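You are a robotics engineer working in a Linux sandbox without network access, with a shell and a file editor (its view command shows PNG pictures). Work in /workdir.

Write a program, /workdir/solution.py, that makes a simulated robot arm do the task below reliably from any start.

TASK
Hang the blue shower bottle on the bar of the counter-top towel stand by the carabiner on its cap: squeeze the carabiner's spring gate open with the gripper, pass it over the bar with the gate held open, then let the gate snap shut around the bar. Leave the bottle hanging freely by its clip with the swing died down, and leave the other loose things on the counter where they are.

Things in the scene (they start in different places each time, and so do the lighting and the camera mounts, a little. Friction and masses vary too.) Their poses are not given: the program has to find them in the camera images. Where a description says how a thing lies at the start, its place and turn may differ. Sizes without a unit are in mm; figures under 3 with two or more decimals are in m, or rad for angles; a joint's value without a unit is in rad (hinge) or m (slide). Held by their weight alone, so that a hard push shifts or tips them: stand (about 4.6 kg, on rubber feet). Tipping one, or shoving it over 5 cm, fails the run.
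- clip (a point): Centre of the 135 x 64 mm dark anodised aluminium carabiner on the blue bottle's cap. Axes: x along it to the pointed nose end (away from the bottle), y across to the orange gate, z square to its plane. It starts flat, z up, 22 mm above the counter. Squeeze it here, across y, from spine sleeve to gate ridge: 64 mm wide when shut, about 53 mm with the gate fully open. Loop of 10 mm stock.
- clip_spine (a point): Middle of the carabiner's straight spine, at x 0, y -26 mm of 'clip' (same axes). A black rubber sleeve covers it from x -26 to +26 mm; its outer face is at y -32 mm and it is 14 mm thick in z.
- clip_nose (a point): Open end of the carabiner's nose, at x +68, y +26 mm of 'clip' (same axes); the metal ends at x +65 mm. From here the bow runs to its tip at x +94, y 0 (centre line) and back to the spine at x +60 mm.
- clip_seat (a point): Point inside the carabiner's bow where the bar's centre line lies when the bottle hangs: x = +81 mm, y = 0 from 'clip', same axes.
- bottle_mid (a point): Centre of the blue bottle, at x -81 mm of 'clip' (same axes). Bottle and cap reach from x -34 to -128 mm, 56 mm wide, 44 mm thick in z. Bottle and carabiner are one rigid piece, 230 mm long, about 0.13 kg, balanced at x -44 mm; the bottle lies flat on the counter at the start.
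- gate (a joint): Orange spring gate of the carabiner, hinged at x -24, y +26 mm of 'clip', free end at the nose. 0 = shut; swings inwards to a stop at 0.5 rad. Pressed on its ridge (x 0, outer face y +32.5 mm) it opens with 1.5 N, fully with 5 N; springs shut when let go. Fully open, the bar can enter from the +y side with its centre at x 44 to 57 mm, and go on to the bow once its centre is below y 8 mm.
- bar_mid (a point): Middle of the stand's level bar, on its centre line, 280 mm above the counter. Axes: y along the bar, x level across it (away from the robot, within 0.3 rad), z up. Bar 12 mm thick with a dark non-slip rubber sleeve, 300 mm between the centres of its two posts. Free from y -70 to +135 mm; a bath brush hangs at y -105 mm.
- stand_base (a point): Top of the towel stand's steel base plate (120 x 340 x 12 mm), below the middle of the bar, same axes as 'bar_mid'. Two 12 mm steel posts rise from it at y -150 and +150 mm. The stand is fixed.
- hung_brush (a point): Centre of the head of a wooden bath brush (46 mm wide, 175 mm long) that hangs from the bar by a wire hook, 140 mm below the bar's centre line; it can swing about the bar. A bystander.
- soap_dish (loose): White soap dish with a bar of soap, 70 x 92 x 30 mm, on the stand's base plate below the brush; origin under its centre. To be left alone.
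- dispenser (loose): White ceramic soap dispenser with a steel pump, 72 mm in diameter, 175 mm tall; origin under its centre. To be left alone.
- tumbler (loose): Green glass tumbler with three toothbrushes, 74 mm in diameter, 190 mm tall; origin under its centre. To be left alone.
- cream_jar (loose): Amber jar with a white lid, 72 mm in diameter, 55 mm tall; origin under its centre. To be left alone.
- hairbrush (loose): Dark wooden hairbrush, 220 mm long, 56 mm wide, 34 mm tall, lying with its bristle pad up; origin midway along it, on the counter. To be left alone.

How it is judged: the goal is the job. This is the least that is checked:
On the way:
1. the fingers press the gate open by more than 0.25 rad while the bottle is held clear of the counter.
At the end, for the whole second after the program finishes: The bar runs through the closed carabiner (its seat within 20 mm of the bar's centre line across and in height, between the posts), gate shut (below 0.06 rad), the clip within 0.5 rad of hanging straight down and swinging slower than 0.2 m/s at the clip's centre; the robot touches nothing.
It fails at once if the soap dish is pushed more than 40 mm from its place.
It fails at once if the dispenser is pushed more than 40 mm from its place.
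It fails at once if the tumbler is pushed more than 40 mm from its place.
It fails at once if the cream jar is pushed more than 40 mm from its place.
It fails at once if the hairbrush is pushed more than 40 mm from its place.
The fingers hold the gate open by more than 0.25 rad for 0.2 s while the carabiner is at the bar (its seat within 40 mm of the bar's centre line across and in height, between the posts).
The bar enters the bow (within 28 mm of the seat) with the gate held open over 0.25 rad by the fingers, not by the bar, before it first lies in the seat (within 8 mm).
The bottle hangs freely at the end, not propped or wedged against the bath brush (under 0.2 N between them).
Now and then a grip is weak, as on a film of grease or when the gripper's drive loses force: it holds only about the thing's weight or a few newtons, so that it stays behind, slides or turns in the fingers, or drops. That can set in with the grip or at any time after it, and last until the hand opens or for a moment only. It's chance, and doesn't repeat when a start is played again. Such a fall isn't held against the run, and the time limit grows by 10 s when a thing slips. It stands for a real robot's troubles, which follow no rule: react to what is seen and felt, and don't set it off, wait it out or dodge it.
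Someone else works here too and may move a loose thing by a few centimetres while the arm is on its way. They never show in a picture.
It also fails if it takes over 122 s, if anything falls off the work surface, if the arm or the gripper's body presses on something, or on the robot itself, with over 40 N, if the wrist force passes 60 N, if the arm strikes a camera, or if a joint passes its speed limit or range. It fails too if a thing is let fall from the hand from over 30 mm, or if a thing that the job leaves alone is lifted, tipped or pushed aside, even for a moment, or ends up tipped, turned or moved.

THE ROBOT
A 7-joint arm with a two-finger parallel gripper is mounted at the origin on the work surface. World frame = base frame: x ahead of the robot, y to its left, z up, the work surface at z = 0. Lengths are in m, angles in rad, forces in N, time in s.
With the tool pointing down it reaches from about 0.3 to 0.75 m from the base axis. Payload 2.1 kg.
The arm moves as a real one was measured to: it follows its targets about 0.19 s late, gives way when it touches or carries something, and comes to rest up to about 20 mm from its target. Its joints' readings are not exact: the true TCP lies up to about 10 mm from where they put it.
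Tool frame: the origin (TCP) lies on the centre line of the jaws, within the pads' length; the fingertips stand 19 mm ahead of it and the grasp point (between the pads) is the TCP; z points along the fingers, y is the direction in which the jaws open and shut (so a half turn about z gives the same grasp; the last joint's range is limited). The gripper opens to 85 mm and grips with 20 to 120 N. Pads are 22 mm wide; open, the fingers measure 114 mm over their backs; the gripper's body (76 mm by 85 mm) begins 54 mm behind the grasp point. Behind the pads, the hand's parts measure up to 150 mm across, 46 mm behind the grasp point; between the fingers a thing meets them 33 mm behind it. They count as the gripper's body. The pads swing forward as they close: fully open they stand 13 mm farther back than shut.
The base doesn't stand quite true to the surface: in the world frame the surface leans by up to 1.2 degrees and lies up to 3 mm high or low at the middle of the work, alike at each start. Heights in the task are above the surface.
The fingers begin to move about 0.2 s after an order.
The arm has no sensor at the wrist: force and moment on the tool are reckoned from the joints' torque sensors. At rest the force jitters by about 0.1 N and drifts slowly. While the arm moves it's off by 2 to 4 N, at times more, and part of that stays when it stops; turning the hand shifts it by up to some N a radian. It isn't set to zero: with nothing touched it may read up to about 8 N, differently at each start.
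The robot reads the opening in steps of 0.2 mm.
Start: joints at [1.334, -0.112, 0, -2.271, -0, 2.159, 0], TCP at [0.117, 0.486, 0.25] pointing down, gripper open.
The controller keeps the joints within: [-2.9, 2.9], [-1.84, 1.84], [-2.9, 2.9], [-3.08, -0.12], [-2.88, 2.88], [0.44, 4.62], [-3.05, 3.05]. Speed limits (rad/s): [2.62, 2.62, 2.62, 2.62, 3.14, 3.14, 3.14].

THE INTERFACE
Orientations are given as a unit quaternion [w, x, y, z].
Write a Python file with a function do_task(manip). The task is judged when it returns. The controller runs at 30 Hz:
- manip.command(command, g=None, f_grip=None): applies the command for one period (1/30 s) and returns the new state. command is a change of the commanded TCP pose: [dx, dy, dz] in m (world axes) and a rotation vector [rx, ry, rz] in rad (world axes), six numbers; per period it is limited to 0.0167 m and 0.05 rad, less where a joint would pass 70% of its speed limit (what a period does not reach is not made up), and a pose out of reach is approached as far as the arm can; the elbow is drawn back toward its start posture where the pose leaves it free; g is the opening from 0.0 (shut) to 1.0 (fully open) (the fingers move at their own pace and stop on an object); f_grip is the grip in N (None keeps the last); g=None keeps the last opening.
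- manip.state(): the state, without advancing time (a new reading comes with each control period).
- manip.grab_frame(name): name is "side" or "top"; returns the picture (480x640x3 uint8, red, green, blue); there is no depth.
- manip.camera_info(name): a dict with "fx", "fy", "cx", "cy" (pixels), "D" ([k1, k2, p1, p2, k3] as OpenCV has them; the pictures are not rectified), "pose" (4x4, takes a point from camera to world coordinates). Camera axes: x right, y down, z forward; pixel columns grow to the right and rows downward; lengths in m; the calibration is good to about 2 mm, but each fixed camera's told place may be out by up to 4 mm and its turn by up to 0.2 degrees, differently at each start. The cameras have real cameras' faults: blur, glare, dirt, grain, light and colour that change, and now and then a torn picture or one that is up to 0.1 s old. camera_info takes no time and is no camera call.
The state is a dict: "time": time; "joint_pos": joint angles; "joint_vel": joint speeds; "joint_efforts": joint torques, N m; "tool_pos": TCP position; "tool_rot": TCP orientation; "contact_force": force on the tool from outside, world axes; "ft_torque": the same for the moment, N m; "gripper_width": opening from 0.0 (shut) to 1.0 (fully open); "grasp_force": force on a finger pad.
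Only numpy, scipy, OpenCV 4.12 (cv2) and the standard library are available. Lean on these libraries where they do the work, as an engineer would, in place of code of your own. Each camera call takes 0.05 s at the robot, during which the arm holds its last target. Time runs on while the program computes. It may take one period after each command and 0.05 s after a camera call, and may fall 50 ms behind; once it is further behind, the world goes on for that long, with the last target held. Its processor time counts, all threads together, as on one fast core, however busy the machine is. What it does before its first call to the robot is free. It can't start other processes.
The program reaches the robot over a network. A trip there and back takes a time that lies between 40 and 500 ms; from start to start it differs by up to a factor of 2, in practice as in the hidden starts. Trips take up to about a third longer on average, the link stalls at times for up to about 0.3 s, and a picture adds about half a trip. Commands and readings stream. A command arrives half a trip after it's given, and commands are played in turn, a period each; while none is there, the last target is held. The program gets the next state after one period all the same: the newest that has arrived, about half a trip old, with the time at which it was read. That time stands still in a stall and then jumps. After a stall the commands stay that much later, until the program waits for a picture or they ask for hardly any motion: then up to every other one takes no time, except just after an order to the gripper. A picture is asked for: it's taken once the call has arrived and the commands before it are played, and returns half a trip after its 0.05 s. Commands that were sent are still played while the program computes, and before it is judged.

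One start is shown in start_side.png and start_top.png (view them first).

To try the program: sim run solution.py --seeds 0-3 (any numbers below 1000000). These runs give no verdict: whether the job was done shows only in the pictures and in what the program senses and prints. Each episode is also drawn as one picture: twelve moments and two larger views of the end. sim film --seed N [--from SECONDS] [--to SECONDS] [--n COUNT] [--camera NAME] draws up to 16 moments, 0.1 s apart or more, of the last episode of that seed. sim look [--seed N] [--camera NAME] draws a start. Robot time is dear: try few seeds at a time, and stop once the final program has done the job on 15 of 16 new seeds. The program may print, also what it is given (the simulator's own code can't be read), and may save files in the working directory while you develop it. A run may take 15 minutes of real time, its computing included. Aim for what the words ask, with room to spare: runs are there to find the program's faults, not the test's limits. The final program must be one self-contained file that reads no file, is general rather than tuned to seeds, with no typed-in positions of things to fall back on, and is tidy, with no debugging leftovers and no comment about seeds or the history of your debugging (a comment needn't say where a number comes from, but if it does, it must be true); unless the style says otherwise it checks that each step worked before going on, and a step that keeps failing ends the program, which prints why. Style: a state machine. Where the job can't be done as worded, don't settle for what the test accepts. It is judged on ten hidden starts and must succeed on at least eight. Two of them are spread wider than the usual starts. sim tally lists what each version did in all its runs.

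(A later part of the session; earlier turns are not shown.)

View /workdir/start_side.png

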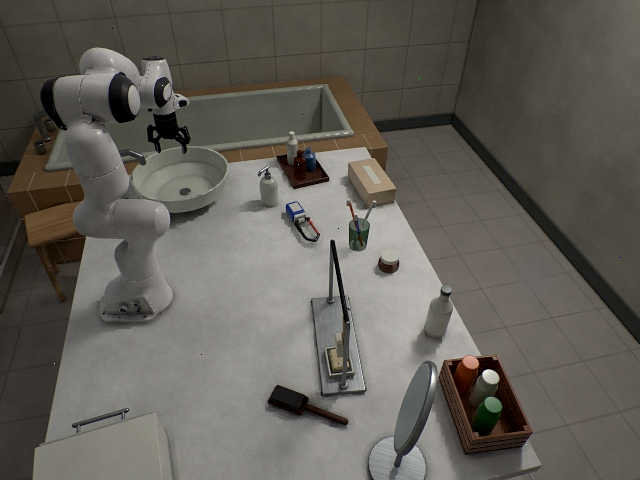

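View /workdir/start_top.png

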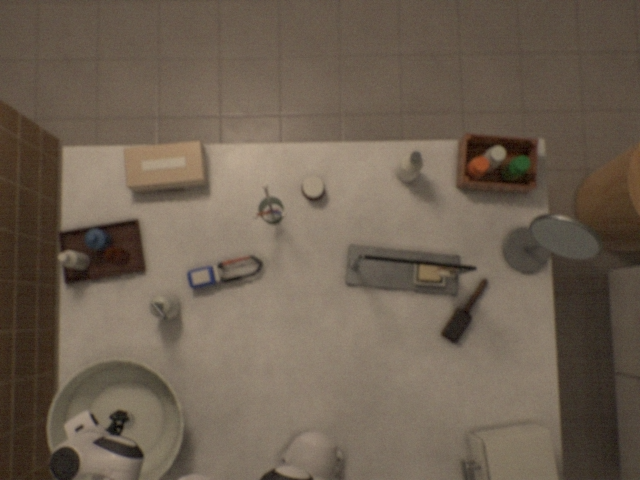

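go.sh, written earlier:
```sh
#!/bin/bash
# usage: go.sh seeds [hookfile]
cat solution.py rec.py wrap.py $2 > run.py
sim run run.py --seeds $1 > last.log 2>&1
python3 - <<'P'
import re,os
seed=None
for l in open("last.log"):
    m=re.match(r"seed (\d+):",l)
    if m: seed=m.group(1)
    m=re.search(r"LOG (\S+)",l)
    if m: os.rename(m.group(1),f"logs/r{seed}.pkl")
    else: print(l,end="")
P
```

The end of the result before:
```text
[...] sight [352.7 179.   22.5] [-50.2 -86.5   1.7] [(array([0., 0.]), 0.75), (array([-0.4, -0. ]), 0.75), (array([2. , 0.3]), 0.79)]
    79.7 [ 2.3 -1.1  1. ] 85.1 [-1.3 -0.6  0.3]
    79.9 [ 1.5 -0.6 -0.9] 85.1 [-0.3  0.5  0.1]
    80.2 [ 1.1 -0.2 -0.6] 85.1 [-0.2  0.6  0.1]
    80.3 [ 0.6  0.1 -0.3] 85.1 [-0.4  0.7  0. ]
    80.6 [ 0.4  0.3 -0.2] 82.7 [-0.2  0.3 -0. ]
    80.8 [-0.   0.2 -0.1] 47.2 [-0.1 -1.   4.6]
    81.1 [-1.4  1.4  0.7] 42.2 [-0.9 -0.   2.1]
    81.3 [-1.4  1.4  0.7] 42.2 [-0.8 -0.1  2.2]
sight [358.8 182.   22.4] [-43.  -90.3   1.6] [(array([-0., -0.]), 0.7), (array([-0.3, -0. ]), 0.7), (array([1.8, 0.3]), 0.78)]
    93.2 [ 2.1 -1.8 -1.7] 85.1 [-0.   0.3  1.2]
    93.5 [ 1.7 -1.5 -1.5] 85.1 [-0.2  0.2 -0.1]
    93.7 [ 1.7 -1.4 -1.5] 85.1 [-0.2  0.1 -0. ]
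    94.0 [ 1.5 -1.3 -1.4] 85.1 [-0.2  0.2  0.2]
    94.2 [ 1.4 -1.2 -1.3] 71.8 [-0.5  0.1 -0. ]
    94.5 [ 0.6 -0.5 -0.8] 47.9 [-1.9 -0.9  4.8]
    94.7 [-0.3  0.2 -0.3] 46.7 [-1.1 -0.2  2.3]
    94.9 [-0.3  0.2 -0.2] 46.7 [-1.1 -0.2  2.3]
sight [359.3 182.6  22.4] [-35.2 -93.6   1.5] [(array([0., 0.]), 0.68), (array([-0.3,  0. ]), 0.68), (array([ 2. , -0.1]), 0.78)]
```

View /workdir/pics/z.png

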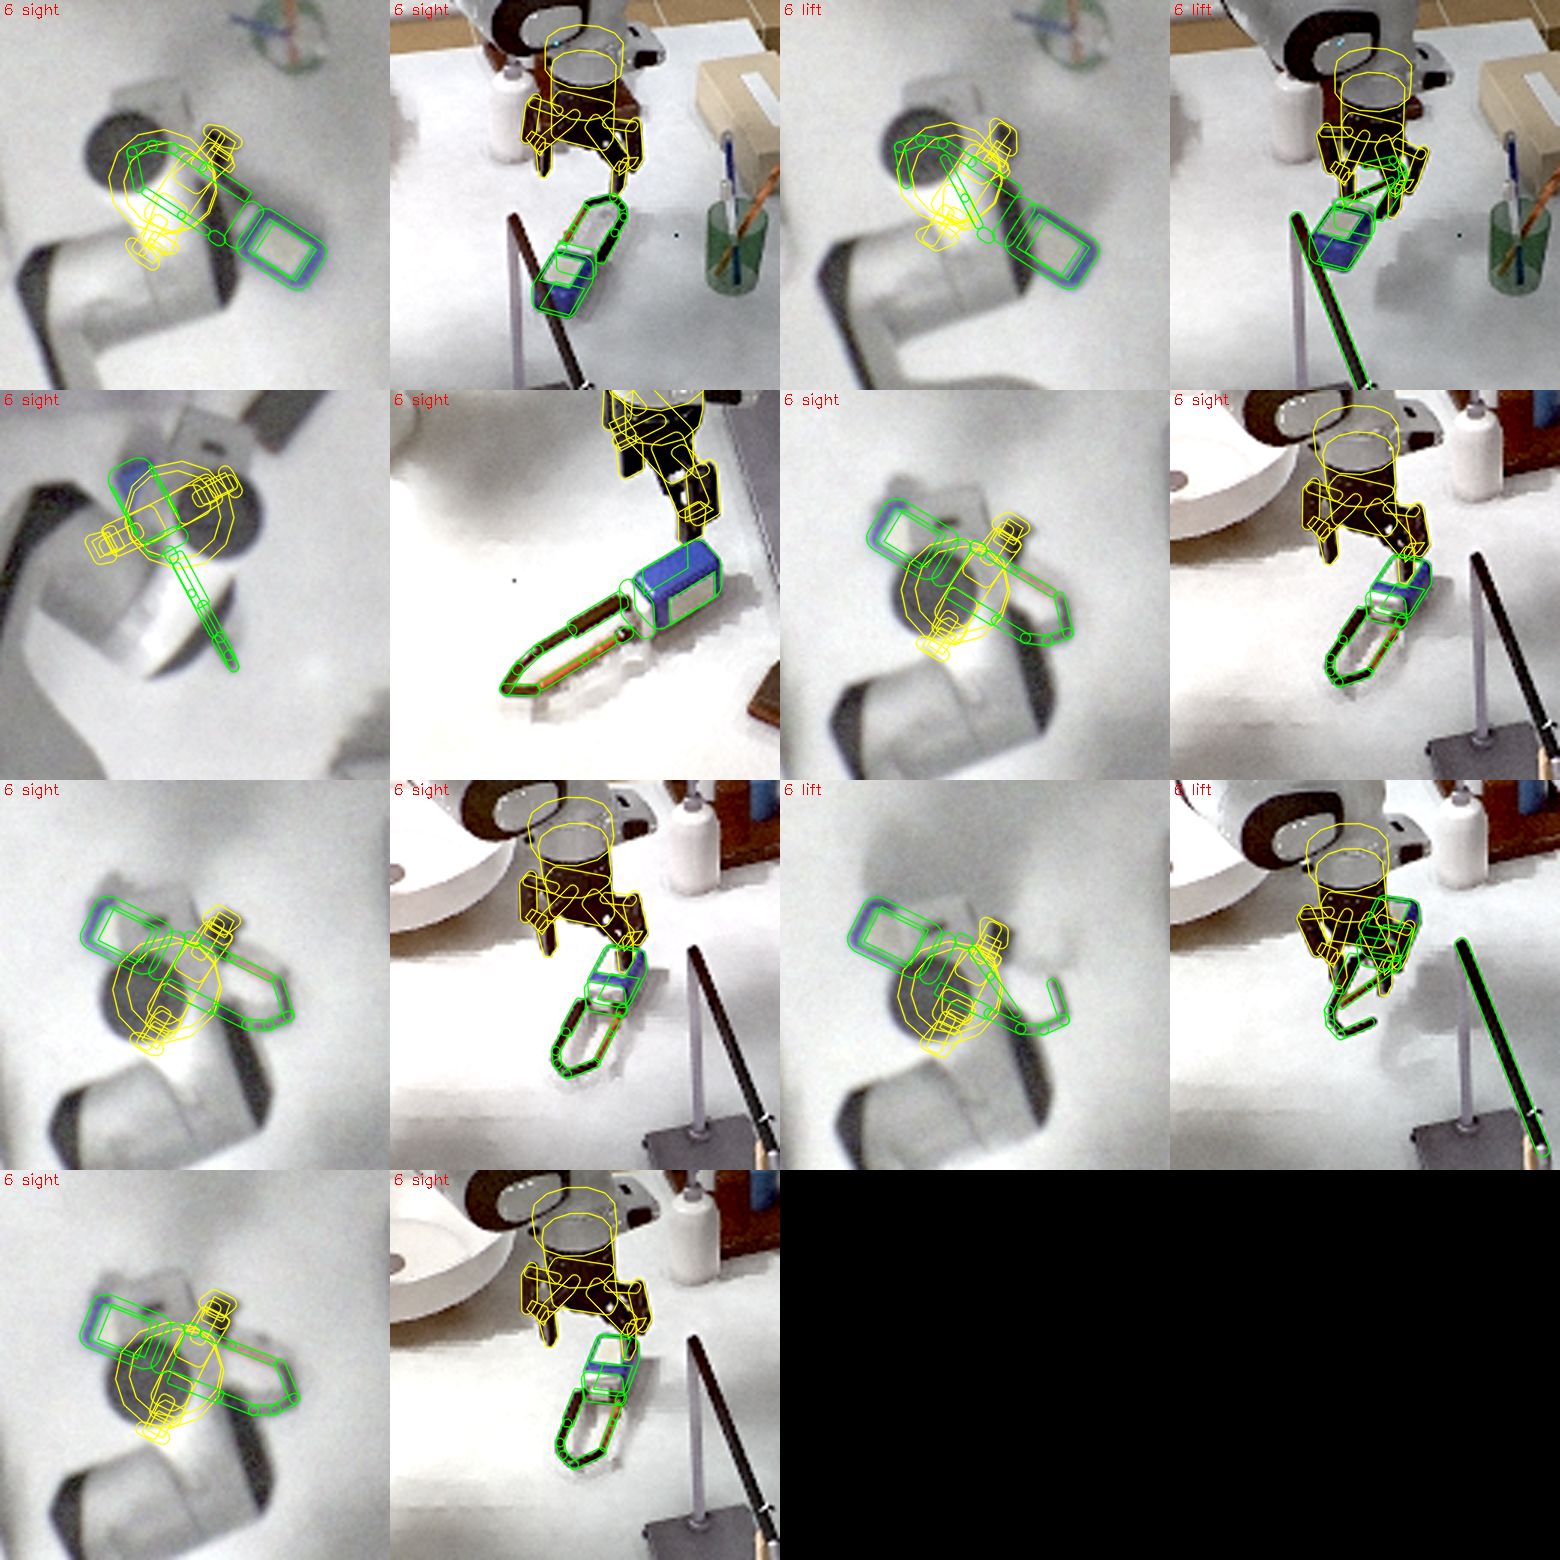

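```bash
cd /workdir && export OMP_NUM_THREADS=1 OPENBLAS_NUM_THREADS=1 && python3 - <<'E'
from show import *
import glob,re
rows=[]
for f in sorted(glob.glob("logs/r*.pkl")):
    seed=re.findall(r"r(\d+)",f)
    if not seed: continue
    L=load(seed[0]); N=L["notes"][:-1]; felt=False
    for i,n in enumerate(N):
        if n[0]=="grasp": felt=N[i-1][0]=="feel_counter"; w=L["log"][n[2]-1][2]["gripper_width"]*85; g=n
        if n[0]=="aim" and "tilt" in n[5]:
            s=n[5]; fd=s["clip"][2,2]<0; pads=inv(s["grip"])[:3,3]*1e3
            T=inv(s["clip"])@pose(pos=g[5]["shift"])@tp(L["log"][g[2]-20][2])
            rows.append((int(seed[0]),felt,s["clip"][1,0],s["tilt"],w,pads[0],T[0,3]*1e3,pads[2]))
R=np.array(rows,float); np.set_printoptions(precision=1); print(R[np.argsort(R[:,2])])
m=R[(R[:,1]==1)&(np.abs(R[:,5])<12)&(R[:,3]==0)]; A=np.c_[np.ones(len(m)),m[:,2]]
for y in (m[:,5],m[:,5]-m[:,6],m[:,4]):
    c=np.linalg.lstsq(A,y,rcond=None)[0]; print(c,np.std(y-A@c).round(2))
E
```

```text
[[219.    1.   -1.    0.   49.6  -0.8   0.3   1. ]
 [241.    1.   -0.9   0.   49.8   3.1  -0.5   5.1]
 [  2.    1.   -0.8   0.   49.4   3.3   3.    3.4]
 [258.    1.   -0.8  -0.2  49.1   5.3  -1.5   3.1]
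 [ 24.    1.   -0.8   0.   49.4   0.8  -0.6   4.2]
 [103.    1.   -0.8   0.   49.2   0.7  -1.    4.5]
 [ 21.    1.   -0.8   0.   49.6   3.5   0.2   4.3]
 [ 15.    1.   -0.7   0.   49.4   4.1   0.5   2.8]
 [ 25.    1.   -0.7   0.   49.2   3.6   0.7   2.4]
 [ 23.    1.   -0.5  -0.2  49.2   4.2   3.9   1.4]
 [207.    1.   -0.4   0.   48.9   4.9  -1.    3.1]
 [ 27.    1.   -0.    0.   50.1   2.2   3.3   3.2]
 [  1.    0.    0.    0.   48.6   2.6   0.9   4.9]
 [ 22.    1.    0.2   0.   49.6  -1.2  -2.    2.9]
 [  2.    0.    0.3   0.3  48.9   0.1   2.2   9. ]
 [ 15.    0.    0.8   0.   50.1   0.8   0.9   2.7]
 [  6.    1.    0.8   0.   50.1   2.3   3.8   3.7]
 [227.    1.    0.8   0.   50.5  -0.4   3.2   3.3]
 [ 26.    1.    0.9   0.3  50.1   2.9   1.8   1.6]
 [225.    1.    0.9   0.   49.4   2.9   1.    3.4]
 [ 20.    1.    1.    0.   49.9  -2.    1.    1.8]
 [  3.    0.    1.    0.   50.5  -1.4   1.6   5. ]]
[ 1.6 -1. ] 1.92
[ 0.6 -2. ] 2.13
[49.7  0.3] 0.32
```

```bash
cd /workdir && export OMP_NUM_THREADS=1 OPENBLAS_NUM_THREADS=1 && python3 - <<'E'
s=open("/workdir/solution.py").read()
def rep(a,b,n=1):
    global s
    assert s.count(a)==n,(a,s.count(a)); s=s.replace(a,b)
rep("OPEN_FINGERTIPS = grid([-11, 11], [-45, 45], [6]) / 1000","OPEN_FINGERTIPS = grid([-11, 11], [-45, 45], [7.5]) / 1000")
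rep("else (tilt, -.002)","else (tilt, -.0005)")
rep("(.045, .0565)","(.047, .0565)")
rep('''        self.felt_shift = None              # the hand's shift as found by touching the counter
''','''        self.along = 0.0                    # correction of the grasp along the clip, after a miss
''')
rep('''        if self.felt_shift is not None:
            arm.add_shift(self.felt_shift - arm.shift)
''','')
rep('''        if self.errand:
            return self.clasp_body
        return self.feel_counter if self.felt_shift is None else self.grasp
''','''        return self.clasp_body if self.errand else self.feel_counter
''')
rep('''        self.felt_shift = arm.shift
''','')
rep('''        return self.clip @ inv(nominal_grip(self.tilt, self.turned, self.face_down, OPEN))
''','''        grip = nominal_grip(self.tilt, self.turned, self.face_down, OPEN)
        return self.clip @ pose(pos=(self.along, 0, 0)) @ inv(grip)
''')
rep('''        """Squeezes spine and gate; the fingers' opening tells whether the gate gave way."""
''','''        """Squeezes spine and gate.  Too near the nose the fingers close too far, near the hinge too little."""
''')
rep('''        arm.move_fingers(0.0, FIRM_GRIP)
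        self.check_grip(25)
''','''        arm.move_fingers(0.0, FIRM_GRIP)
        if not (self.gate_held_open() or self.hand_empty()):
            self.along += -.004 if arm.width < SQUEEZED else .002
        self.check_grip(25)
''')
rep('''Too near the nose the fingers close too far, near the hinge too little.''','''The fingers close too far near the nose, too little near the hinge.''')
rep('''    def clasp_body(self):
''','''    def clasp_body(self):
        """Closes the fingers lightly on the bottle's body."""
''')
open("/workdir/solution.py","w").write(s)
for i,l in enumerate(s.split("\n"),1):
    if len(l)>110: print(i,len(l),l)
E
python3 mkhook.py '[((463,-169),"line_up",1.0,85,0.6),((576,-306),"none",0,0,0),((598,132),"grasp",0.0,61.5,0)]' > hook.py; sed -i 's/if st\["t"\]==int(delay\*30)+1: g=/if (g==0.0 and not st["forced"]) if name=="grasp" else st["t"]==int(delay*30)+1: g=/; s/                elif st\["forced"\] and g==1.0/                elif st["forced"] and g==0.0: g=w\/85\n                elif st["forced"] and g==1.0/' hook.py; ./go.sh 0,6,241 hook.py | grep -v "survey\|straddle\|lying"; sim tally | tail -2
```

```text
seed 0: ran (78.88 s, 4.8 s of it while the program computed)
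  peaks (forces smoothed over 0.04 s; joint_speed as a share of its limit): {'wrist_N': 13.29, 'joint_speed': 0.34}
            plan_grasp room 1.09 (0, False) stand [598.4 131.8] -0.19
      8.2 approach  w 85.1 err 6 shift [0. 0. 0.] F 6.2
      9.7 sight     w 85.1 err 10 shift [0.6 6.  0. ] F 5.3 tilt 0 lag 19
     17.6 feel_counter w 85.1 err 14 shift [ 1.   7.3 -1.7] F 13.1
       HOOK loosen ('grasp', 0.0, 61.5, 0) 20.1917
     21.4 grasp     w 61.5 err 3 shift [ 1.   7.3 -1.7] F 9.9
    21.4 s, grasp: the fingers are 61 mm apart, not holding the gate open
     25.4 rise      w 85.1 err 2 shift [ 1.   7.3 -1.7] F 2.3
     26.9 sight     w 85.1 err 3 shift [ 1.4  7.8 -1.7] F 1.2 tilt 0 lag 19
     34.3 feel_counter w 85.1 err 14 shift [ 1.5  7.9 -1.8] F 15.5
     38.2 grasp     w 49.8 err 2 shift [ 1.5  7.9 -1.8] F 11.0
            fit_held score [63.  5.] grip [ -2.1   0.6  -0.6  24.7 -29.6  18.2] shift [ 0.5  3.4 -3.2]
     41.6 lift      w 49.8 err 2 shift [ 1.5  7.9 -1.8] F 2.1
     46.2 carry     w 49.8 err 5 shift [ 1.5  7.9 -1.8] F 3.8 (1, -0.02, 0.65, 0.3, 0, False)
            fit_held score [65. 39.] grip [ -2.5  -0.4   0.8   1.3 -17.4  18.7] shift [-2.6 -2.5 -1.9]
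     47.8 aim       w 49.8 err 4 shift [-1.2  5.4 -3.7] F 3.4
     53.4 line_up   w 49.8 err 4 shift [-1.2  5.4 -3.7] F 2.6
     57.5 thread    w 49.8 err 7 shift [-1.2  5.4 -3.7] F 2.6 bar [59.8  1.8]
            fit_held score [75. 31.] grip [-1.7 -0.4  0.7  6.5 -6.1 23.2] shift [-0.5 -0.3 -0.5]
     59.1 confirm   w 49.8 err 3 shift [-1.7  5.1 -4.2] F 1.8 bar [62.9 -3.9]
     65.9 lower     w 49.8 err 2 shift [-1.7  5.1 -4.2] F 4.5 bar [74.9  0.2]
     70.1 release   w 85.1 err 3 shift [-1.7  5.1 -4.2] F 3.5
    The bottle hangs still on the bar.
     77.2 watch     w 85.1 err 3 shift [-1.7  5.1 -4.2] F 1.3
seed 6: ran (109.53 s, 9.63 s of it while the program computed)
  peaks (forces smoothed over 0.04 s; joint_speed as a share of its limit): {'wrist_N': 16.47, 'joint_speed': 0.3}
            plan_grasp room 0.77 (0, False) stand [ 463.2 -169. ] 0.07
      7.7 approach  w 85.1 err 6 shift [0. 0. 0.] F 3.5
      9.5 sight     w 85.1 err 8 shift [-6.5 -3.  -0. ] F 2.4 tilt 0 lag 20
     17.3 feel_counter w 85.1 err 14 shift [-5.8  0.2 -2.8] F 12.0
     21.4 grasp     w 49.6 err 4 shift [-5.8  0.2 -2.8] F 11.0
            fit_held score [67. 21.] grip [ -2.2   2.1  -1.4  13.6  -0.9 -11.8] shift [ 0.2 -0.2  0. ]
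     25.1 lift      w 49.6 err 3 shift [-5.8  0.2 -2.8] F 3.8
     30.2 carry     w 49.6 err 7 shift [-5.8  0.2 -2.8] F 4.4 (1, -0.02, 0.5, 0.3, 0, False)
            fit_held score [68. 44.] grip [-4.   2.1 -2.2 10.7  7.6 -6.8] shift [2.2 0.1 2.5]
     32.0 aim       w 49.6 err 5 shift [-3.7  0.2 -0.3] F 4.4
       HOOK loosen ('line_up', 1.0, 85, 0.6) 33.8667
       HOOK restore
     34.7 line_up   w 61.3 err 36 shift [-3.7  0.2 -0.3] F 2.6
    34.7 s, line_up: the fingers are 61 mm apart, not holding the gate open
     38.8 back_out  w 0.0 err 7 shift [-3.7  0.2 -0.3] F 2.5
    The bottle has slipped out of the fingers.
     40.5 check_hold w 85.1 err 6 shift [-3.7  0.2 -0.3] F 1.8
     42.5 search    w 85.1 err 6 shift [-3.7  0.2 -0.3] F 1.9
            plan_grasp room 0.77 (0, False) stand [ 463.2 -169. ] 0.07
     50.9 approach  w 85.1 err 8 shift [-3.7  0.2 -0.3] F 4.7
     52.8 sight     w 85.1 err 2 shift [-1.1  4.1 -0.3] F 4.3 tilt 0 lag 21
     60.2 feel_counter w 85.1 err 17 shift [-1.   3.3  1. ] F 20.9
     64.2 grasp     w 48.7 err 3 shift [-1.   3.3  1. ] F 17.3
            fit_held score [70. 26.] grip [-3.   2.3 -0.9  4.2 56.5 -8.4] shift [-0.6  6.4 -8.1]
     67.9 lift      w 48.7 err 1 shift [-1.   3.3  1. ] F 2.9
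     74.7 carry     w 48.7 err 8 shift [-1.   3.3  1. ] F 5.2 (1, -0.02, 0.5, 0.3, 0, False)
            fit_held score [71. 45.] grip [ -4.    1.8  -4.1  43.3 -25.3  71.8] shift [-2.4 -3.8 -0.9]
     76.5 aim       w 48.7 err 8 shift [-3.4 -0.5  0. ] F 4.3
     81.0 line_up   w 48.7 err 1 shift [-3.4 -0.5  0. ] F 2.5
     85.2 thread    w 48.7 err 5 shift [-3.4 -0.5  0. ] F 2.0 bar [61.2 -3.1]
            fit_held score [65. 40.] grip [ -5.4   1.3  -3.9  38.9 -17.   81.9] shift [-0.6  0.  -0.9]
     87.0 confirm   w 48.7 err 3 shift [-4.  -0.4 -0.8] F 1.0 bar [66.2 -4.9]
     94.5 lower     w 48.7 err 2 shift [-4.  -0.4 -0.8] F 2.2 bar [75.8  0.2]
     98.8 release   w 85.1 err 7 shift [-4.  -0.4 -0.8] F 2.3
    The bottle hangs still on the bar.
    107.7 watch     w 85.1 err 4 shift [-4.  -0.4 -0.8] F 0.9
seed 241: ran (57.33 s, 4.15 s of it while the program computed)
  peaks (forces smoothed over 0.04 s; joint_speed as a share of its limit): {'wrist_N': 11.39, 'joint_speed': 0.24}
            plan_grasp room 1.09 (0, False) stand [ 576.4 -305.9] 0.05
      8.2 approach  w 85.1 err 5 shift [0. 0. 0.] F 4.3
     10.0 sight     w 85.1 err 7 shift [-7.6  1.  -0. ] F 2.6 tilt 0 lag 17
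     16.5 feel_counter w 85.1 err 14 shift [-7.2  3.3 -2.2] F 16.6
     20.4 grasp     w 50.3 err 3 shift [-7.2  3.3 -2.2] F 8.1
            fit_held score [41.  9.] grip [  5.9  -0.8   4.7 -54.  -22.4   9.7] shift [ 1.3  2.6 -0.8]
     23.6 lift      w 50.3 err 2 shift [-7.2  3.3 -2.2] F 3.3
     29.1 carry     w 50.3 err 6 shift [-7.2  3.3 -2.2] F 3.5 (1, -0.02, 0.65, 0.15, 0, False)
            fit_held score [53. 29.] grip [-0.3 -2.1 -1.7 22.5 -9.1 16.2] shift [ 4.2  3.4 -3. ]
     30.5 aim       w 50.3 err 5 shift [-3.1  6.7 -5.2] F 2.8
     34.9 line_up   w 50.3 err 2 shift [-3.1  6.7 -5.2] F 2.8
     39.0 thread    w 50.3 err 3 shift [-3.1  6.7 -5.2] F 3.0 bar [63.6 -1.8]
            fit_held score [45. 28.] grip [-1.  -2.1 -0.6 39.1 -6.3 10.5] shift [-0.2 -0.5 -0.7]
     40.4 confirm   w 50.3 err 1 shift [-3.2  6.2 -5.9] F 1.6 bar [66.8 -0.8]
     48.2 lower     w 50.3 err 2 shift [-3.2  6.2 -5.9] F 3.4 bar [75.8  0.3]
     52.1 release   w 85.1 err 8 shift [-3.2  6.2 -5.9] F 2.9
    The bottle hangs still on the bar.
     55.6 watch     w 85.1 err 8 shift [-3.2  6.2 -5.9] F 2.2
seed 0 drawn, picture: /workdir/pics/film_134_0.png
seed 6 drawn, picture: /workdir/pics/film_134_6.png
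seed 241 drawn, picture: /workdir/pics/film_134_241.png
3 run
version 20, run.py: 3 runs, on seeds 0,6,241; peak wrist force 16 N, highest fall 129 mm, largest shift of a thing to be left alone 6 mm
The program as it stands hasn't run.
```

```bash
cd /workdir && sed -n '1,16p;/^def spot_bottle(/,/^def fit_lying/p;/^def find_uprights/,/^class Trouble/p' solution.py
```

```bash
cd /workdir && sed -n '/^HOVER/,/# States: hanging/p' solution.py; grep -n -i "seed\|debug\|DBG\|open(\|pickle" solution.py
```

```text
"""Hang the shower bottle on the towel bar by its carabiner.

The hand squeezes the carabiner across spine and gate, which holds the gate open.  With the
carabiner about level it is lowered over the bar, turned about the bar until the bottle is
underneath, and let go.  Poses are found by fitting simple solid models to both pictures; the
hand is fitted too, so that errors of the cameras and of the joint readings cancel.

States: survey, approach, sight, straddle, feel_counter, grasp, lift, carry, aim, line_up, thread,
confirm, lower, release, watch.  A bottle that lies badly is moved aside first; one that slips is
put down or looked for, and taken anew.

Lengths are in m, except in the solid models and the path of the bar, which are in mm.
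"""
import itertools
from collections import Counter, deque
from dataclasses import dataclass
def spot_bottle(views, hidden, rolls=(0,)):
    """The likeliest pose of the bottle anywhere on the counter, rolled by one of the given angles."""
    xs, ys = np.arange(.1, .9, .004), np.arange(-.7, .7, .004)
    blobs = []
    for view, count in zip(views, (2, 3)):
        blue = view.image[..., BLUE]
        blue = np.minimum(detail(blue, 6), blue + .03).clip(.04, .2) - .04
        blue = cv2.GaussianBlur(view.on_plane(blue, raised(COUNTER, .03), xs, ys), (0, 0), 8)
        peaks = np.argwhere(blue == cv2.dilate(blue, np.ones((15, 15))))
        blobs += [pose(pos=(xs[i], ys[j], 0)) for j, i in peaks[np.argsort(-blue[tuple(peaks.T)])[:count]]]
    steps = np.arange(-4, 5) * .004
    about_body = motion(grid(steps, steps, [0], [0], [0], np.arange(0, 2 * np.pi, .07)))
    rests = [motion([.089, 0, CLIP_HEIGHT + .01 * abs(np.sin(roll)), roll, 0, 0]) for roll in rolls]
    poses = np.concatenate([COUNTER @ blob @ about_body @ rest for blob in blobs for rest in rests])
    return poses[bottle_scores(views, poses, hidden).sum(0).argmax()]


def spot_bottle_near(views, clip, hidden):
    """The likeliest pose of the bottle within a few centimetres of where it lay."""
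    for reach, count, swing in ((.06, 27, .54), (.008, 9, .08)):
        steps = np.linspace(-reach, reach, count)
        level = pose(COUNTER[:3, :3], clip[:3, 3])
        moves = motion(grid(steps, steps, [0], [0], [0], np.linspace(-swing, swing, 13)))
        poses = level @ moves @ inv(level) @ clip
        clip = poses[bottle_scores(views, poses, hidden).sum(0).argmax()]
    return clip


def fit_lying(views, clip, hidden, flat=True):
def find_uprights(views, clip, hidden):
    """Where the tall loose things stand: the dispenser, the tumbler, and a close look-alike of each."""
    side, top = views
    hidden = hidden + placed(clip, bottle_parts())
    xs, ys = np.arange(.2, .85, .004), np.arange(-.6, .7, .004)

    def at(view, image, *offset):
        return view.on_plane(np.ascontiguousarray(image), COUNTER @ pose(pos=offset), xs, ys)

    def soft(image, sigma):
        return cv2.GaussianBlur(image, (0, 0), sigma)

    def outline(view, *curves):
        """For each curve, how well the picture's edges follow it."""
        gu, gv = (cv2.Sobel(soft(view.image[..., LIGHT], .8), -1, *d) / 8 for d in ((1, 0), (0, 1)))
        field = cv2.merge([gu ** 2 - gv ** 2, 2 * gu * gv]) / (gu ** 2 + gv ** 2 + .006 ** 2)[..., None]
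        field[view.camera.mask(hidden, grow=2)] = 0
        for curve in curves:
            du, dv = np.diff(view.camera.project(curve + (xs.mean(), ys.mean(), 0)), axis=0).T
            yield np.mean([at(view, field, *point) @ np.float32([np.cos(angle), np.sin(angle)])
                           for point, angle in zip((curve[1:] + curve[:-1]) / 2, 2 * np.arctan2(du, -dv))], 0)

    def arc(start, end, count, z):
        angles = np.linspace(start, end, count)
        return np.c_[.034 * np.cos(angles), .034 * np.sin(angles), np.full(count, z)]

    flanks = [np.linspace((x, 0, .015), (x, 0, .1), 7) for x in (-.035, .035)]
    left, right, foot = outline(side, *flanks, arc(-2.9, -.25, 7, .004))
    ring, = outline(top, arc(0, 2 * np.pi, 17, .02))
    round_thing = 3 * (left + right) + 6 * foot + 4 * ring

    side_light, top_light = (view.image[..., LIGHT] for view in views)
    side_grain = soft(np.abs(detail(soft(side_light, .8), 2)) * ~side.camera.mask(hidden, grow=3), 2)
    top_grain = soft(np.abs(detail(top_light, 3)) * ~top.camera.mask(hidden, grow=3), 3)
    dark_pump = (at(top, -detail(top_light, 5), 0, 0, .145) / .06).clip(-1, 1)
    neck_contrast = at(side, side_light, 0, -.03, .1) - at(side, soft(side_light, 1), 0, 0, .14)
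    dark_neck = (neck_contrast / .2).clip(-1, 1)
    dispenser = (4 * dark_pump + 3 * dark_neck + 3.5 * (50 * at(top, top_grain, 0, 0, .13)).clip(0, 1)
                 - 100 * at(side, side_grain, 0, -.03, .05))
    green = at(side, soft(-detail(side.image[..., ORANGE], 20), 3), 0, 0, .05).clip(-.1, .1)
    dark_glass = at(side, soft(-detail(side_light, 25), 3), 0, 0, .05).clip(0, .2)
    tumbler = 40 * green + 15 * dark_glass

    def rule_out(x, y, reach):
        round_thing[np.hypot(xs - x, ys[:, None] - y) < reach] = -10

    for x, y, _ in apply(clip, np.linspace((-.11, 0, 0), (.08, 0, 0), 8)):
        rule_out(x, y, .06)
    places, scores = [], []
    for cue in 2 * sorted((dispenser, tumbler), key=lambda cue: -soft(round_thing + cue, .8).max()):
        _, score, _, (i, j) = cv2.minMaxLoc(soft(round_thing + cue, .8))
        if len(scores) < 2 or score > scores[-2] - 2.2:
            places.append((xs[i], ys[j], 0))
            rule_out(xs[i], ys[j], .07)
        scores.append(score)
    return apply(COUNTER, places)


def find_bare_spots(top, clip):
    """Poses near its own in which the bottle would lie on bare counter, and the gap around each."""
    xs, ys = np.arange(.1, .9, .004), np.arange(-.7, .7, .004)
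    edges = np.abs(detail(cv2.GaussianBlur(top.image[..., LIGHT], (0, 0), .8), 3))
    edges[top.camera.mask(placed(clip, bottle_parts()), grow=10)] = 0
    bare = top.on_plane(edges, raised(COUNTER, CLIP_HEIGHT), xs, ys) < .022
    distance = .004 * cv2.distanceTransform(np.uint8(bare), cv2.DIST_L2, 5)
    steps = np.arange(-5, 6) * .04
    spots = clip @ motion(grid(steps, steps, [0], [0], [0], np.arange(8) * np.pi / 4))
    x, y, _ = apply(spots, np.linspace((-.11, 0, 0), (.07, 0, 0), 7)).T
    gaps = map_coordinates(distance, [(y - ys[0]) / .004, (x - xs[0]) / .004], order=1).min(0)
    usable = (gaps > .06) & (np.abs(norm(spots[:, :2, 3], axis=1) - .52) < .14)
    return spots[usable], gaps[usable]


# ---------------------------------------------------------------- planning

GRIP_POINT = .001

# Where the bar's centre crosses the clip's plane (x, y), step by step.
STAGE, ENTRY, MOUTH, THROAT, BOW, SEAT = (112, 68), (44, 57), (45, 15), (57, 5), (66, -1), (76, 0)


def nominal_grip(tilt, turned, face_down, width=SQUEEZED):
    """The clip's pose in the tool's frame; a positive tilt leans the hand over the bottle.

    The pads swing forward as they squeeze, which tips the clip's nose down a little.
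    """
    tilt, depth = (tilt + .07, .003) if width == SQUEEZED else (tilt, -.0005)
    downward = FACE_DOWN @ HALF_TURN if turned else FACE_DOWN
    tool = pose(turn([0, -tilt, 0])) @ downward @ pose(pos=(0, 0, -depth))
    pads = pose(pos=(GRIP_POINT, min(0, width / 2 - .032), 0))
    return inv(pads @ (FACE_DOWN if face_down else np.eye(4)) @ tool)


@dataclass
class Hanging:
    """One way to hang the clip.

    Place is along the bar.  Swing is the turn about the bar away from hanging straight, and twist
    the turn about the clip's length, both at release; they take the hand past the post, on the
    robot's side of the bar (+1) or the far side (-1).  Where the gate faces up, so that the clip
    is threaded from below, a lean about its y axis keeps the hand off the bar meanwhile.
    """
    side: int
    place: float
    twist: float
    swing: float
    lean: float
    face_down: bool

    THREADING_SWING = 1.4

    def clip(self, stand, bar, lowered=0.0):
        """The clip's pose with the bar at `bar`, from threading (lowered 0) to release (1)."""
        threading = np.array([self.THREADING_SWING, .35 if self.lean else max(self.twist, .5), self.lean])
        release = np.array([self.swing, self.twist, 0])
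        swing, twist, lean = (threading + lowered * (release - threading)) * [self.side, self.side, -1]
        rot = turn([0, swing, 0]) @ turn([0, 0, twist]) @ NOSE_UP @ turn([0, lean, 0])
        if self.face_down:
            rot = rot @ FACE_DOWN[:3, :3]
        return stand @ pose(rot, (0, self.place, BAR_HEIGHT) - rot @ [*bar, 0] / 1000)

    def key_poses(self, stand):
        return [self.clip(stand, *step) for step in
                ((STAGE, 0), (ENTRY, 0), (MOUTH, 0), (BOW, .4), (BOW, .7), (SEAT, 1))]


def backed_off(tool, distance=.07):
    return tool @ pose(pos=(0, 0, -distance))


class Obstacles:
    """The surroundings as spheres.  Room is the clearance as a share of what is wanted there."""

    def __init__(self, stand, uprights):
        def chain(T, a, b, count, radius, wanted):
            return np.c_[apply(T, np.linspace(a, b, count)), np.tile([radius, wanted], (count, 1))]

        rows = [chain(stand, (0, -.15, BAR_HEIGHT), (0, .15, BAR_HEIGHT), 21, .007, .018),
                chain(stand, (0, -.105, .115), (0, -.105, .26), 5, .025, .025),
                chain(stand, (0, -.11, .01), (0, -.07, .01), 2, .04, .015)]
        rows += [chain(stand, (0, y, .04), (0, y, .265), 13, .007, .022) for y in (-.15, .15)]
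        for foot in uprights:
            rows += [chain(pose(pos=foot), (0, 0, .04), (0, 0, .145), 4, .042, .045)]
        self.stand, self.spheres = stand, np.float32(np.vstack(rows))
        self.column = np.float32(chain(np.eye(4), (0, 0, .05), (0, 0, .4), 6, .085, .03))

    @staticmethod
    def gap(frames, points, radius, spheres):
        local = np.float32(spheres[:, :3] - frames[:, None, :3, 3]) @ np.float32(frames[:, :3, :3])
        outside = local - local.clip(np.float32(points.min(0)), np.float32(points.max(0)))
        distance = np.sqrt(np.einsum("nmi,nmi->nm", outside, outside))
        return ((distance - radius - spheres[:, 3]) / spheres[:, 4]).min(1)

    def rooms(self, q, width, held):
        """The room of the joints, of each part of arm and hand, and of each held solid, per posture."""
        frames = link_frames(q)
        rooms = [np.minimum(q - JOINT_LOW, JOINT_HIGH - q).min(1) / .15 - .3]
        for link, points, radius in ARM_SOLIDS + hand_solids(width):
            spheres = np.vstack([self.spheres, self.column]) if link > 4 else self.spheres
            rooms.append(self.gap(frames[:, link], points, radius + .005 * (link < TOOL), spheres))
            if link < TOOL:
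                rooms.append((apply(frames[:, link], points)[..., 2].min(1) - radius - .11) / .04)
        rooms += [self.gap(frames[:, TOOL] @ grip, *solid, self.spheres) for grip, solid in held]
        return np.array(rooms)

    def room(self, q, width, held=()):
        return self.rooms(q, width, held).min(0)

    def room_at(self, tools, width, held=()):
        q, reached = solve_joints(tools)
        return np.where(reached, self.room(q, width, held), -5), q

    def risk(self, q, width, held):
        """Per posture: about 1 where something touches, and falling off quickly with more room."""
        return np.exp(-3 * self.rooms(q, width, held).clip(-1)).sum(0)

    def away_from_bar(self, point):
        x, y, _ = apply(inv(self.stand), [point])[0]
        outward = np.array([x, y - np.clip(y, -.15, .15), 0])
        return self.stand[:3, :3] @ outward / (norm(outward) + 1e-6)


def plan_hanging(stand, obstacles, grip, face_down, sides=(1, -1)):
    """The best way to hang the clip with this grip, its room, and its merit."""
    options = [Hanging(side, *p, face_down) for side in sides for p in
               itertools.product((-.02, .01), (.2, .35, .5, .65), (.15, .3, .45),
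                                 (0,) if (side > 0) != face_down else (.15, .4))]
    tools = np.array([option.key_poses(stand) for option in options]) @ inv(grip)
    held, q = obstacles.room_at(tools.reshape(-1, 4, 4), SQUEEZED, [(grip, BODY_SOLID)])
    q = q.reshape(len(options), -1, 7)
    room = np.min([held.reshape(len(options), -1).min(1), obstacles.room(q[:, -1], OPEN),
                   obstacles.room_at(backed_off(tools[:, -1]), OPEN)[0]], 0)
    room[np.abs(np.diff(q[..., 6])).max(1) > 2] = -5
    merit = [min(r, .9) + .1 * min(r, 1.5) - .5 * o.swing - .4 * o.twist - .05 * (o.lean > 0) - .2 * o.lean
             for r, o in zip(room, options)]
    best = int(np.argmax(merit))
    return options[best], room[best], merit[best], q[best, 0]


def plan_grasp(clip, stand, obstacles):
    """The lean and the half turn of the hand that leave most room at the grasp and at the bar."""
    face_down = clip[2, 2] < 0
    plans = []
    for tilt in (0, .15, -.2, .3, -.4):
        for turned in (False, True):
            tool = clip @ inv(nominal_grip(tilt, turned, face_down, OPEN))
            rooms, q = obstacles.room_at([raised(tool, h) for h in (0, .06, .12)], OPEN)
            if plans and rooms.min() < max(plans)[0]:
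                continue
            grip = nominal_grip(tilt, turned, face_down)
            _, room, merit, q_stage = plan_hanging(stand, obstacles, grip, face_down)
            wrist_travel = abs(q[0, 6]) + abs(q[0, 6] - q_stage[6])
            merit += min(rooms.min(), room, .9) - min(room, .9) - .02 * wrist_travel - .15 * abs(tilt)
            plans.append((merit, min(rooms.min(), room), tilt, turned))
        if max(plans)[0] > .5:
            break
    return max(plans)[1:]


def plan_transit(start, goal, obstacles, width, grips):
    """Tool poses from start to goal: clear of the stand, up, across in joint space, down and in."""
    if norm(pose_error(goal, start) * [1, 1, 0, .3, .3, .3]) < .06:
        return [goal]
    held = list(itertools.product(grips, (BODY_SOLID, LOOP_SOLID)))

    def above(tool, height):
        return raised(tool, max(0, height - tool[2, 3]))

    def clear_of_stand(tool):
        aside = .08 * obstacles.away_from_bar(tool[:3, 3])
        options = [tool, backed_off(tool, .06), backed_off(tool, .12), above(pose(pos=aside) @ tool, .1)]
        q, reached = solve_joints(np.concatenate(
            [np.r_[np.linspace(tool, T, 4), np.linspace(T, above(T, .38), 14)] for T in options]))
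        risks = (obstacles.risk(q, width, held) + 10 * ~reached).reshape(len(options), -1).sum(1)
        return options[np.argmin(risks + [0, .1, .2, .1])]

    ends = clear_of_stand(start), clear_of_stand(goal)
    plans = []
    for height in (.36, .4, .44, .48, .52):
        q, reached = solve_joints([start, *(above(T, height) for T in ends), goal])
        q[:2, 6], q[:1:-1, 6] = np.unwrap(q[:2, 6]), np.unwrap(q[:1:-1, 6])
        across = np.linspace(q[1], q[2], 30)
        plans.append((obstacles.risk(across, width, held).sum() + 10 * (~reached).sum() + height, across))
    across = min(plans, key=lambda plan: plan[0])[1]
    return [ends[0], *link_frames(across)[:, TOOL], ends[1], goal]


def plan_laying_down(picked_at, clip, grip):
    """Tool poses that set a drooping bottle's foot on the counter and tip it flat where it lay."""
    droop = max(0, np.arcsin((picked_at @ grip)[2, 0]))
    pads = inv(grip)[0, 3]
    length = .128 + pads
    return [pose(pos=clip[:3, 0] * (pads + length * (np.cos(angle) - 1)))
            @ raised(picked_at, length * np.sin(angle) + CLIP_HEIGHT * (np.cos(angle) - 1) + .01)
            for angle in np.linspace(droop, 0, 8)]


@dataclass
class Errand:
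    """A way to take the bottle by its body and lay it where its clip can be taken."""
    room: float
    grip: np.ndarray        # the clip's pose in the tool's frame
    release: np.ndarray     # the tool's pose at letting go
    lying: np.ndarray       # the clip's pose afterwards


def plan_errand(clip, spots, gaps, stand, obstacles):
    """A bottle on its narrow side is rolled past its balance, so that it falls flat when let go."""
    tools = spots @ inv(nominal_grip(0, False, False, OPEN))
    rooms = np.maximum(*(obstacles.room_at(T, OPEN)[0].clip(0, 2) for T in (tools, tools @ HALF_TURN)))
    detours = norm(pose_error(spots, clip) * [1, 1, 0, 0, 0, .1], axis=1)
    spots = spots[np.argsort(detours - .3 * rooms - 5 * gaps.clip(max=.12))[:4]]

    quarters = round(np.arctan2(clip[2, 1], clip[2, 2]) / (np.pi / 2))
    roll, on_side = quarters * np.pi / 2, quarters % 2
    over_body = motion([0, 0, 0, -roll, 0, 0]) @ pose(pos=(-.08, 0, .008 + .006 * on_side))
    options, tools = [], []
    for spot, lean, tilt, half, rolling in itertools.product(
            spots, (0,) if on_side else (0, -.3, .3), (0, -.3, .3, -.6, .6), (np.eye(4), HALF_TURN),
            (-1, 1) if on_side else (0,)):
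        grip = inv(over_body @ pose(turn([lean, 0, 0]) @ turn([0, tilt, 0])) @ FACE_DOWN @ half)
        release = spot @ motion([0, 0, .005 + .013 * on_side, roll + .82 * rolling, 0, 0]) @ inv(grip)
        lying = spot @ motion([0, 0, 0, roll + np.pi / 2 * rolling, 0, 0])
        options.append((.1 * lying[2, 2] - .2 * abs(tilt) - .6 * abs(lean), grip, release, lying))
        tools += [raised(clip @ inv(grip), h) for h in (0, .06, .12)] + [release, backed_off(release)]
    rooms, q = obstacles.room_at(tools, OPEN)
    rooms, wrist = rooms.reshape(-1, 5).min(1), q[:, 6].reshape(-1, 5)
    wrist_travel = np.abs(wrist[:, 0]) + np.abs(wrist[:, 0] - wrist[:, 3])
    best = np.argmax(rooms.clip(max=1) - .02 * wrist_travel + [option[0] for option in options])
    _, grip, release, lying = options[best]
    return Errand(min(rooms[best], plan_grasp(lying, stand, obstacles)[0]), grip, release, lying)


# ---------------------------------------------------------------- moving

class Trouble(Exception):
```

```text
HOVER, LIFT = .11, .07
FIRM_GRIP, LIGHT_GRIP = 60, 20
GATE_HELD_OPEN, BODY_HELD = (.047, .0565), (.036, .064)
EMPTY_HAND = .006
TIGHT = .55
MAX_FAILURES = 4
LAST_LOOK_TIME = 115


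class Job:
    """The state machine.  Each state is a method that returns the next state, or None when done.

    A state that finds its step has not worked raises Trouble, which leads to its recovery state.
    """

    def __init__(self, manip):
        self.cameras = [Camera(name, manip.camera_info(name)) for name in ("side", "top")]
        self.arm = Arm(manip)
        self.stand = self.obstacles = self.bare_spots = None
        self.clip = None                    # the clip's pose where the bottle lies or last lay
        self.tilt = self.turned = None      # how the hand takes it
        self.grip = None                    # the clip's pose in the tool's frame
        self.hanging = None
        self.errand = None                  # set while the bottle is to be moved to a better spot
        self.along = 0.0                    # correction of the grasp along the clip, after a miss

    def run(self):
        recovery = {self.survey: self.survey, self.approach: self.park, self.sight: self.search,
                    self.straddle: self.rise, self.feel_counter: self.rise, self.grasp: self.rise,
                    self.clasp_body: self.rise, self.move_aside: self.move_aside,
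                    self.lift: self.put_down, self.carry: self.check_hold, self.aim: self.check_hold,
                    self.line_up: self.back_out, self.thread: self.back_out, self.confirm: self.back_out,
                    self.lower: self.lower, self.release: self.release, self.watch: self.search,
                    self.back_out: self.confirm, self.put_down: self.put_down,
                    self.park: self.search, self.search: self.park}
        failures = Counter()
        state = self.survey
        while state:
            try:
                state = state()
            except Trouble as trouble:
                failures[state] += 1
                print(f"{self.arm.state['time']:.1f} s, {state.__name__}: {trouble}")
                if failures[state] >= MAX_FAILURES:
                    print(f"Giving up: {state.__name__} keeps failing, because {trouble}.")
                    return
                self.arm.give_way()
                state = trouble.remedy or recovery[state]

    # Helpers

    def look(self):
        """Both views, side first.  The side picture is taken last, to match the latest reading."""
        self.arm.hold(.2)
        return [self.arm.picture(camera) for camera in self.cameras[::-1]][::-1]

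    def stand_parts(self):
        return placed(self.stand, STAND[2:] + BRUSH)

    def all_that_hides(self):
        return self.stand_parts() + self.arm.link_parts() + placed(self.arm.tool, hand_parts(self.arm.width))

    @property
    def face_down(self):
        return self.clip[2, 2] < 0

    def grasp_pose(self):
        if self.errand:
            return self.clip @ inv(self.errand.grip)
        grip = nominal_grip(self.tilt, self.turned, self.face_down, OPEN)
        return self.clip @ pose(pos=(self.along, 0, 0)) @ inv(grip)

    def tool_at(self, bar, lowered=0.0):
        return self.hanging.clip(self.stand, bar, lowered) @ inv(self.grip)

    def bar_in_clip(self, grip):
        """Where the bar crosses the clip's plane, in mm."""
        bar = inv(self.arm.tool @ grip) @ self.stand @ pose(pos=(0, 0, BAR_HEIGHT))
        return 1000 * (bar[:2, 3] - bar[:2, 1] * bar[2, 3] / bar[2, 1])

    def gate_held_open(self):
        return GATE_HELD_OPEN[0] < self.arm.width < GATE_HELD_OPEN[1]

    def hand_empty(self):
        return self.arm.width < EMPTY_HAND

    def check_force(self, limit=12):
        if norm(self.arm.push) > limit:
            raise Trouble(f"the hand met {norm(self.arm.push):.0f} N")

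    def check_grip(self, force_limit=12):
        if not self.gate_held_open():
            raise Trouble(f"the fingers are {self.arm.width * 1000:.0f} mm apart, not holding the gate open")
        self.check_force(force_limit)

    def travel(self, goal, grips=(), check=None):
        self.arm.zero_force()
        self.arm.bias[:3] = self.arm.bias[:3].clip(-.005, .005)
        path = plan_transit(self.arm.goal, goal, self.obstacles, SQUEEZED if grips else OPEN, grips)
        self.arm.glide(path, .28, .9, False, check or (lambda: self.check_force(22)))
        self.arm.arrive()

    def see_grip(self, correct_hand=True):
        """Looks at the bottle in the hand and returns the grip, or None if it is not seen."""
        views, arm = self.look(), self.arm
        shift, grip, scores = fit_held(views, arm.tool, arm.width, self.grip,
                                       self.stand_parts() + arm.link_parts()[:-2])
        if scores.mean() < .22:
            return None
        if correct_hand:
            arm.add_shift(shift)
        return grip

    def slip(self, grip):
        """How far the clip has slid between the pads, and how far it has turned."""
        meant = nominal_grip(self.tilt, self.turned, self.face_down)
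        moved = np.abs(pose_error(inv(meant) @ grip, np.eye(4)))
        return max(moved[0], moved[2]), moved[4]

    def has_slipped(self, grip):
        slide, angle = self.slip(grip)
        return slide > .016 or angle > .25

    # States: finding and taking the bottle

    def survey(self):
        """Finds the stand, the bottle and the tall things, and brings the two cameras to agree."""
        views = side, top = self.look()
        self.stand = spot_stand(top)
        if self.stand is None:
            raise Trouble("the stand is not seen")
        self.clip, seen = fit_lying([top], spot_bottle(views, self.stand_parts()), self.stand_parts())
        if seen < .5:
            raise Trouble("the bottle is not seen")
        align_side_camera(side, self.clip, self.stand_parts())
        self.stand, seen = fit_stand(views, self.stand)
        if seen < .4:
            raise Trouble("the stand is not seen clearly")
        self.obstacles = Obstacles(self.stand, find_uprights(views, self.clip, self.stand_parts()))
        self.bare_spots = find_bare_spots(top, self.clip)
        bottle = placed(self.clip, bottle_parts())
        for view in views:
            view.camera.backdrop = np.where(view.camera.mask(bottle, grow=4)[..., None],
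                                            cv2.blur(view.image, (61, 61)), view.image)
        return self.approach

    def approach(self):
        """Chooses the grasp and takes the open hand to just above it.

        A bottle that lies on its narrow side, or in a tight spot, is moved by its body first.
        """
        room, self.errand = -np.inf, None
        if abs(self.clip[2, 2]) > .7:
            room, self.tilt, self.turned = plan_grasp(self.clip, self.stand, self.obstacles)
        if room < TIGHT and len(self.bare_spots[0]):
            errand = plan_errand(self.clip, *self.bare_spots, self.stand, self.obstacles)
            if errand.room > room + .25:
                room, self.errand = errand.room, errand
        if room < 0:
            raise Trouble("there is no room to take the bottle and hang it")
        self.travel(raised(self.grasp_pose(), HOVER))
        return self.sight

    def sight(self):
        """Finds the bottle afresh from just above it, as it may have been moved, and the hand too."""
        views, arm = self.look(), self.arm
        hidden = self.all_that_hides()
        clip, seen = fit_lying(views, spot_bottle_near(views, self.clip, hidden), hidden)
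        moved = norm(pose_error(clip, self.clip) * [1, 1, 0, 0, 0, .1]) > .008
        if seen < (.45 if moved else .3):
            raise Trouble("the bottle is no longer where it lay")
        before, self.clip = self.grasp_pose(), clip
        rooms, _ = self.obstacles.room_at([before, self.grasp_pose()], OPEN)
        if rooms[1] < min(TIGHT, rooms[0] - .2):
            return self.approach
        not_hand = self.stand_parts() + placed(clip, bottle_parts())
        arm.add_shift(fit_hand(views[:1], arm.tool, arm.width, not_hand, [.015, .015, .0003]))
        return self.straddle

    def straddle(self):
        """Lowers the open fingers either side of the clip, or of the body."""
        arm, goal = self.arm, self.grasp_pose()
        arm.zero_force()
        arm.glide([raised(goal, .08), raised(goal, .03)], .1, check=self.check_force)
        arm.settle(.003, 1.2, self.check_force)
        arm.zero_force()
        arm.glide([goal], .04, check=self.check_force)
        return self.clasp_body if self.errand else self.feel_counter

    def clasp_body(self):
        """Closes the fingers lightly on the bottle's body."""
        self.arm.settle(.004, .6, self.check_force)
        self.arm.move_fingers(0.0, LIGHT_GRIP)
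        if not BODY_HELD[0] < self.arm.width < BODY_HELD[1]:
            raise Trouble("the fingers missed the bottle's body")
        return self.move_aside

    def move_aside(self):
        """Takes the bottle to the better spot, sets it down until it touches, and lets it go."""
        arm, errand = self.arm, self.errand

        def check():
            if self.hand_empty():
                raise Trouble("the bottle has slipped out of the fingers", self.park)
            self.check_force(22)

        arm.glide([raised(arm.goal, .04)], .1, trim=False)
        self.travel(raised(errand.release, .03), [errand.grip], check)
        arm.zero_force()
        arm.glide([raised(errand.release, -.04)], .025, trim=False, check=lambda: arm.push[2] > arm.CONTACT)
        arm.move_fingers((arm.width + .016) / OPEN)
        arm.glide([backed_off(arm.goal)], .08, trim=False)
        arm.step(arm.goal, opening=1.0)
        self.clip = errand.lying
        return self.approach

    def feel_counter(self):
        """Touches the counter: the side camera cannot tell where along its line of sight the hand is."""
        arm = self.arm
        arm.glide([raised(arm.goal, -.04)], .018, trim=False, check=lambda: arm.push[2] > arm.CONTACT)
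        arm.catch_up()
        height = apply(inv(COUNTER) @ arm.tool, OPEN_FINGERTIPS)[:, 2].min()
        if arm.push[2] < 2.5 or abs(height) > .016:
            raise Trouble(f"the fingers stopped {height * 1000:.0f} mm above the counter")
        sight_line = arm.tool[:3, 3] - self.cameras[0].eye
        arm.add_shift(-height * sight_line / sight_line[2])
        goal = self.grasp_pose()
        arm.glide([raised(arm.goal, goal[2, 3] - arm.goal[2, 3]), goal], .06, trim=False)
        return self.grasp

    def grasp(self):
        """Squeezes spine and gate.  The fingers close too far near the nose, too little near the hinge."""
        arm = self.arm
        if arm.settle(.002, 2, lambda: self.check_force(25)) > .007:
            raise Trouble("the fingers did not get to the carabiner's middle")
        arm.zero_force()
        arm.move_fingers(0.0, FIRM_GRIP)
        if not (self.gate_held_open() or self.hand_empty()):
            self.along += -.004 if arm.width < SQUEEZED else .002
        self.check_grip(25)
        self.grip = nominal_grip(self.tilt, self.turned, self.face_down)
        return self.lift

    def lift(self):
        """Lifts the clip a little and looks whether the bottle comes along."""
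        self.arm.zero_force()
        self.arm.glide([raised(self.arm.goal, LIFT)], .08, trim=False, check=self.check_grip)
        self.arm.catch_up()
        grip = self.see_grip(correct_hand=False)
        self.check_grip()
        if grip is not None and self.slip(grip)[1] > .3:
            raise Trouble("the bottle droops in the fingers")
        return self.carry

    # States: hanging it
1094:    def gate_held_open(self):
1105:        if not self.gate_held_open():
1251:        if not (self.gate_held_open() or self.hand_empty()):
1397:        return self.carry if self.gate_held_open() else self.put_down
```

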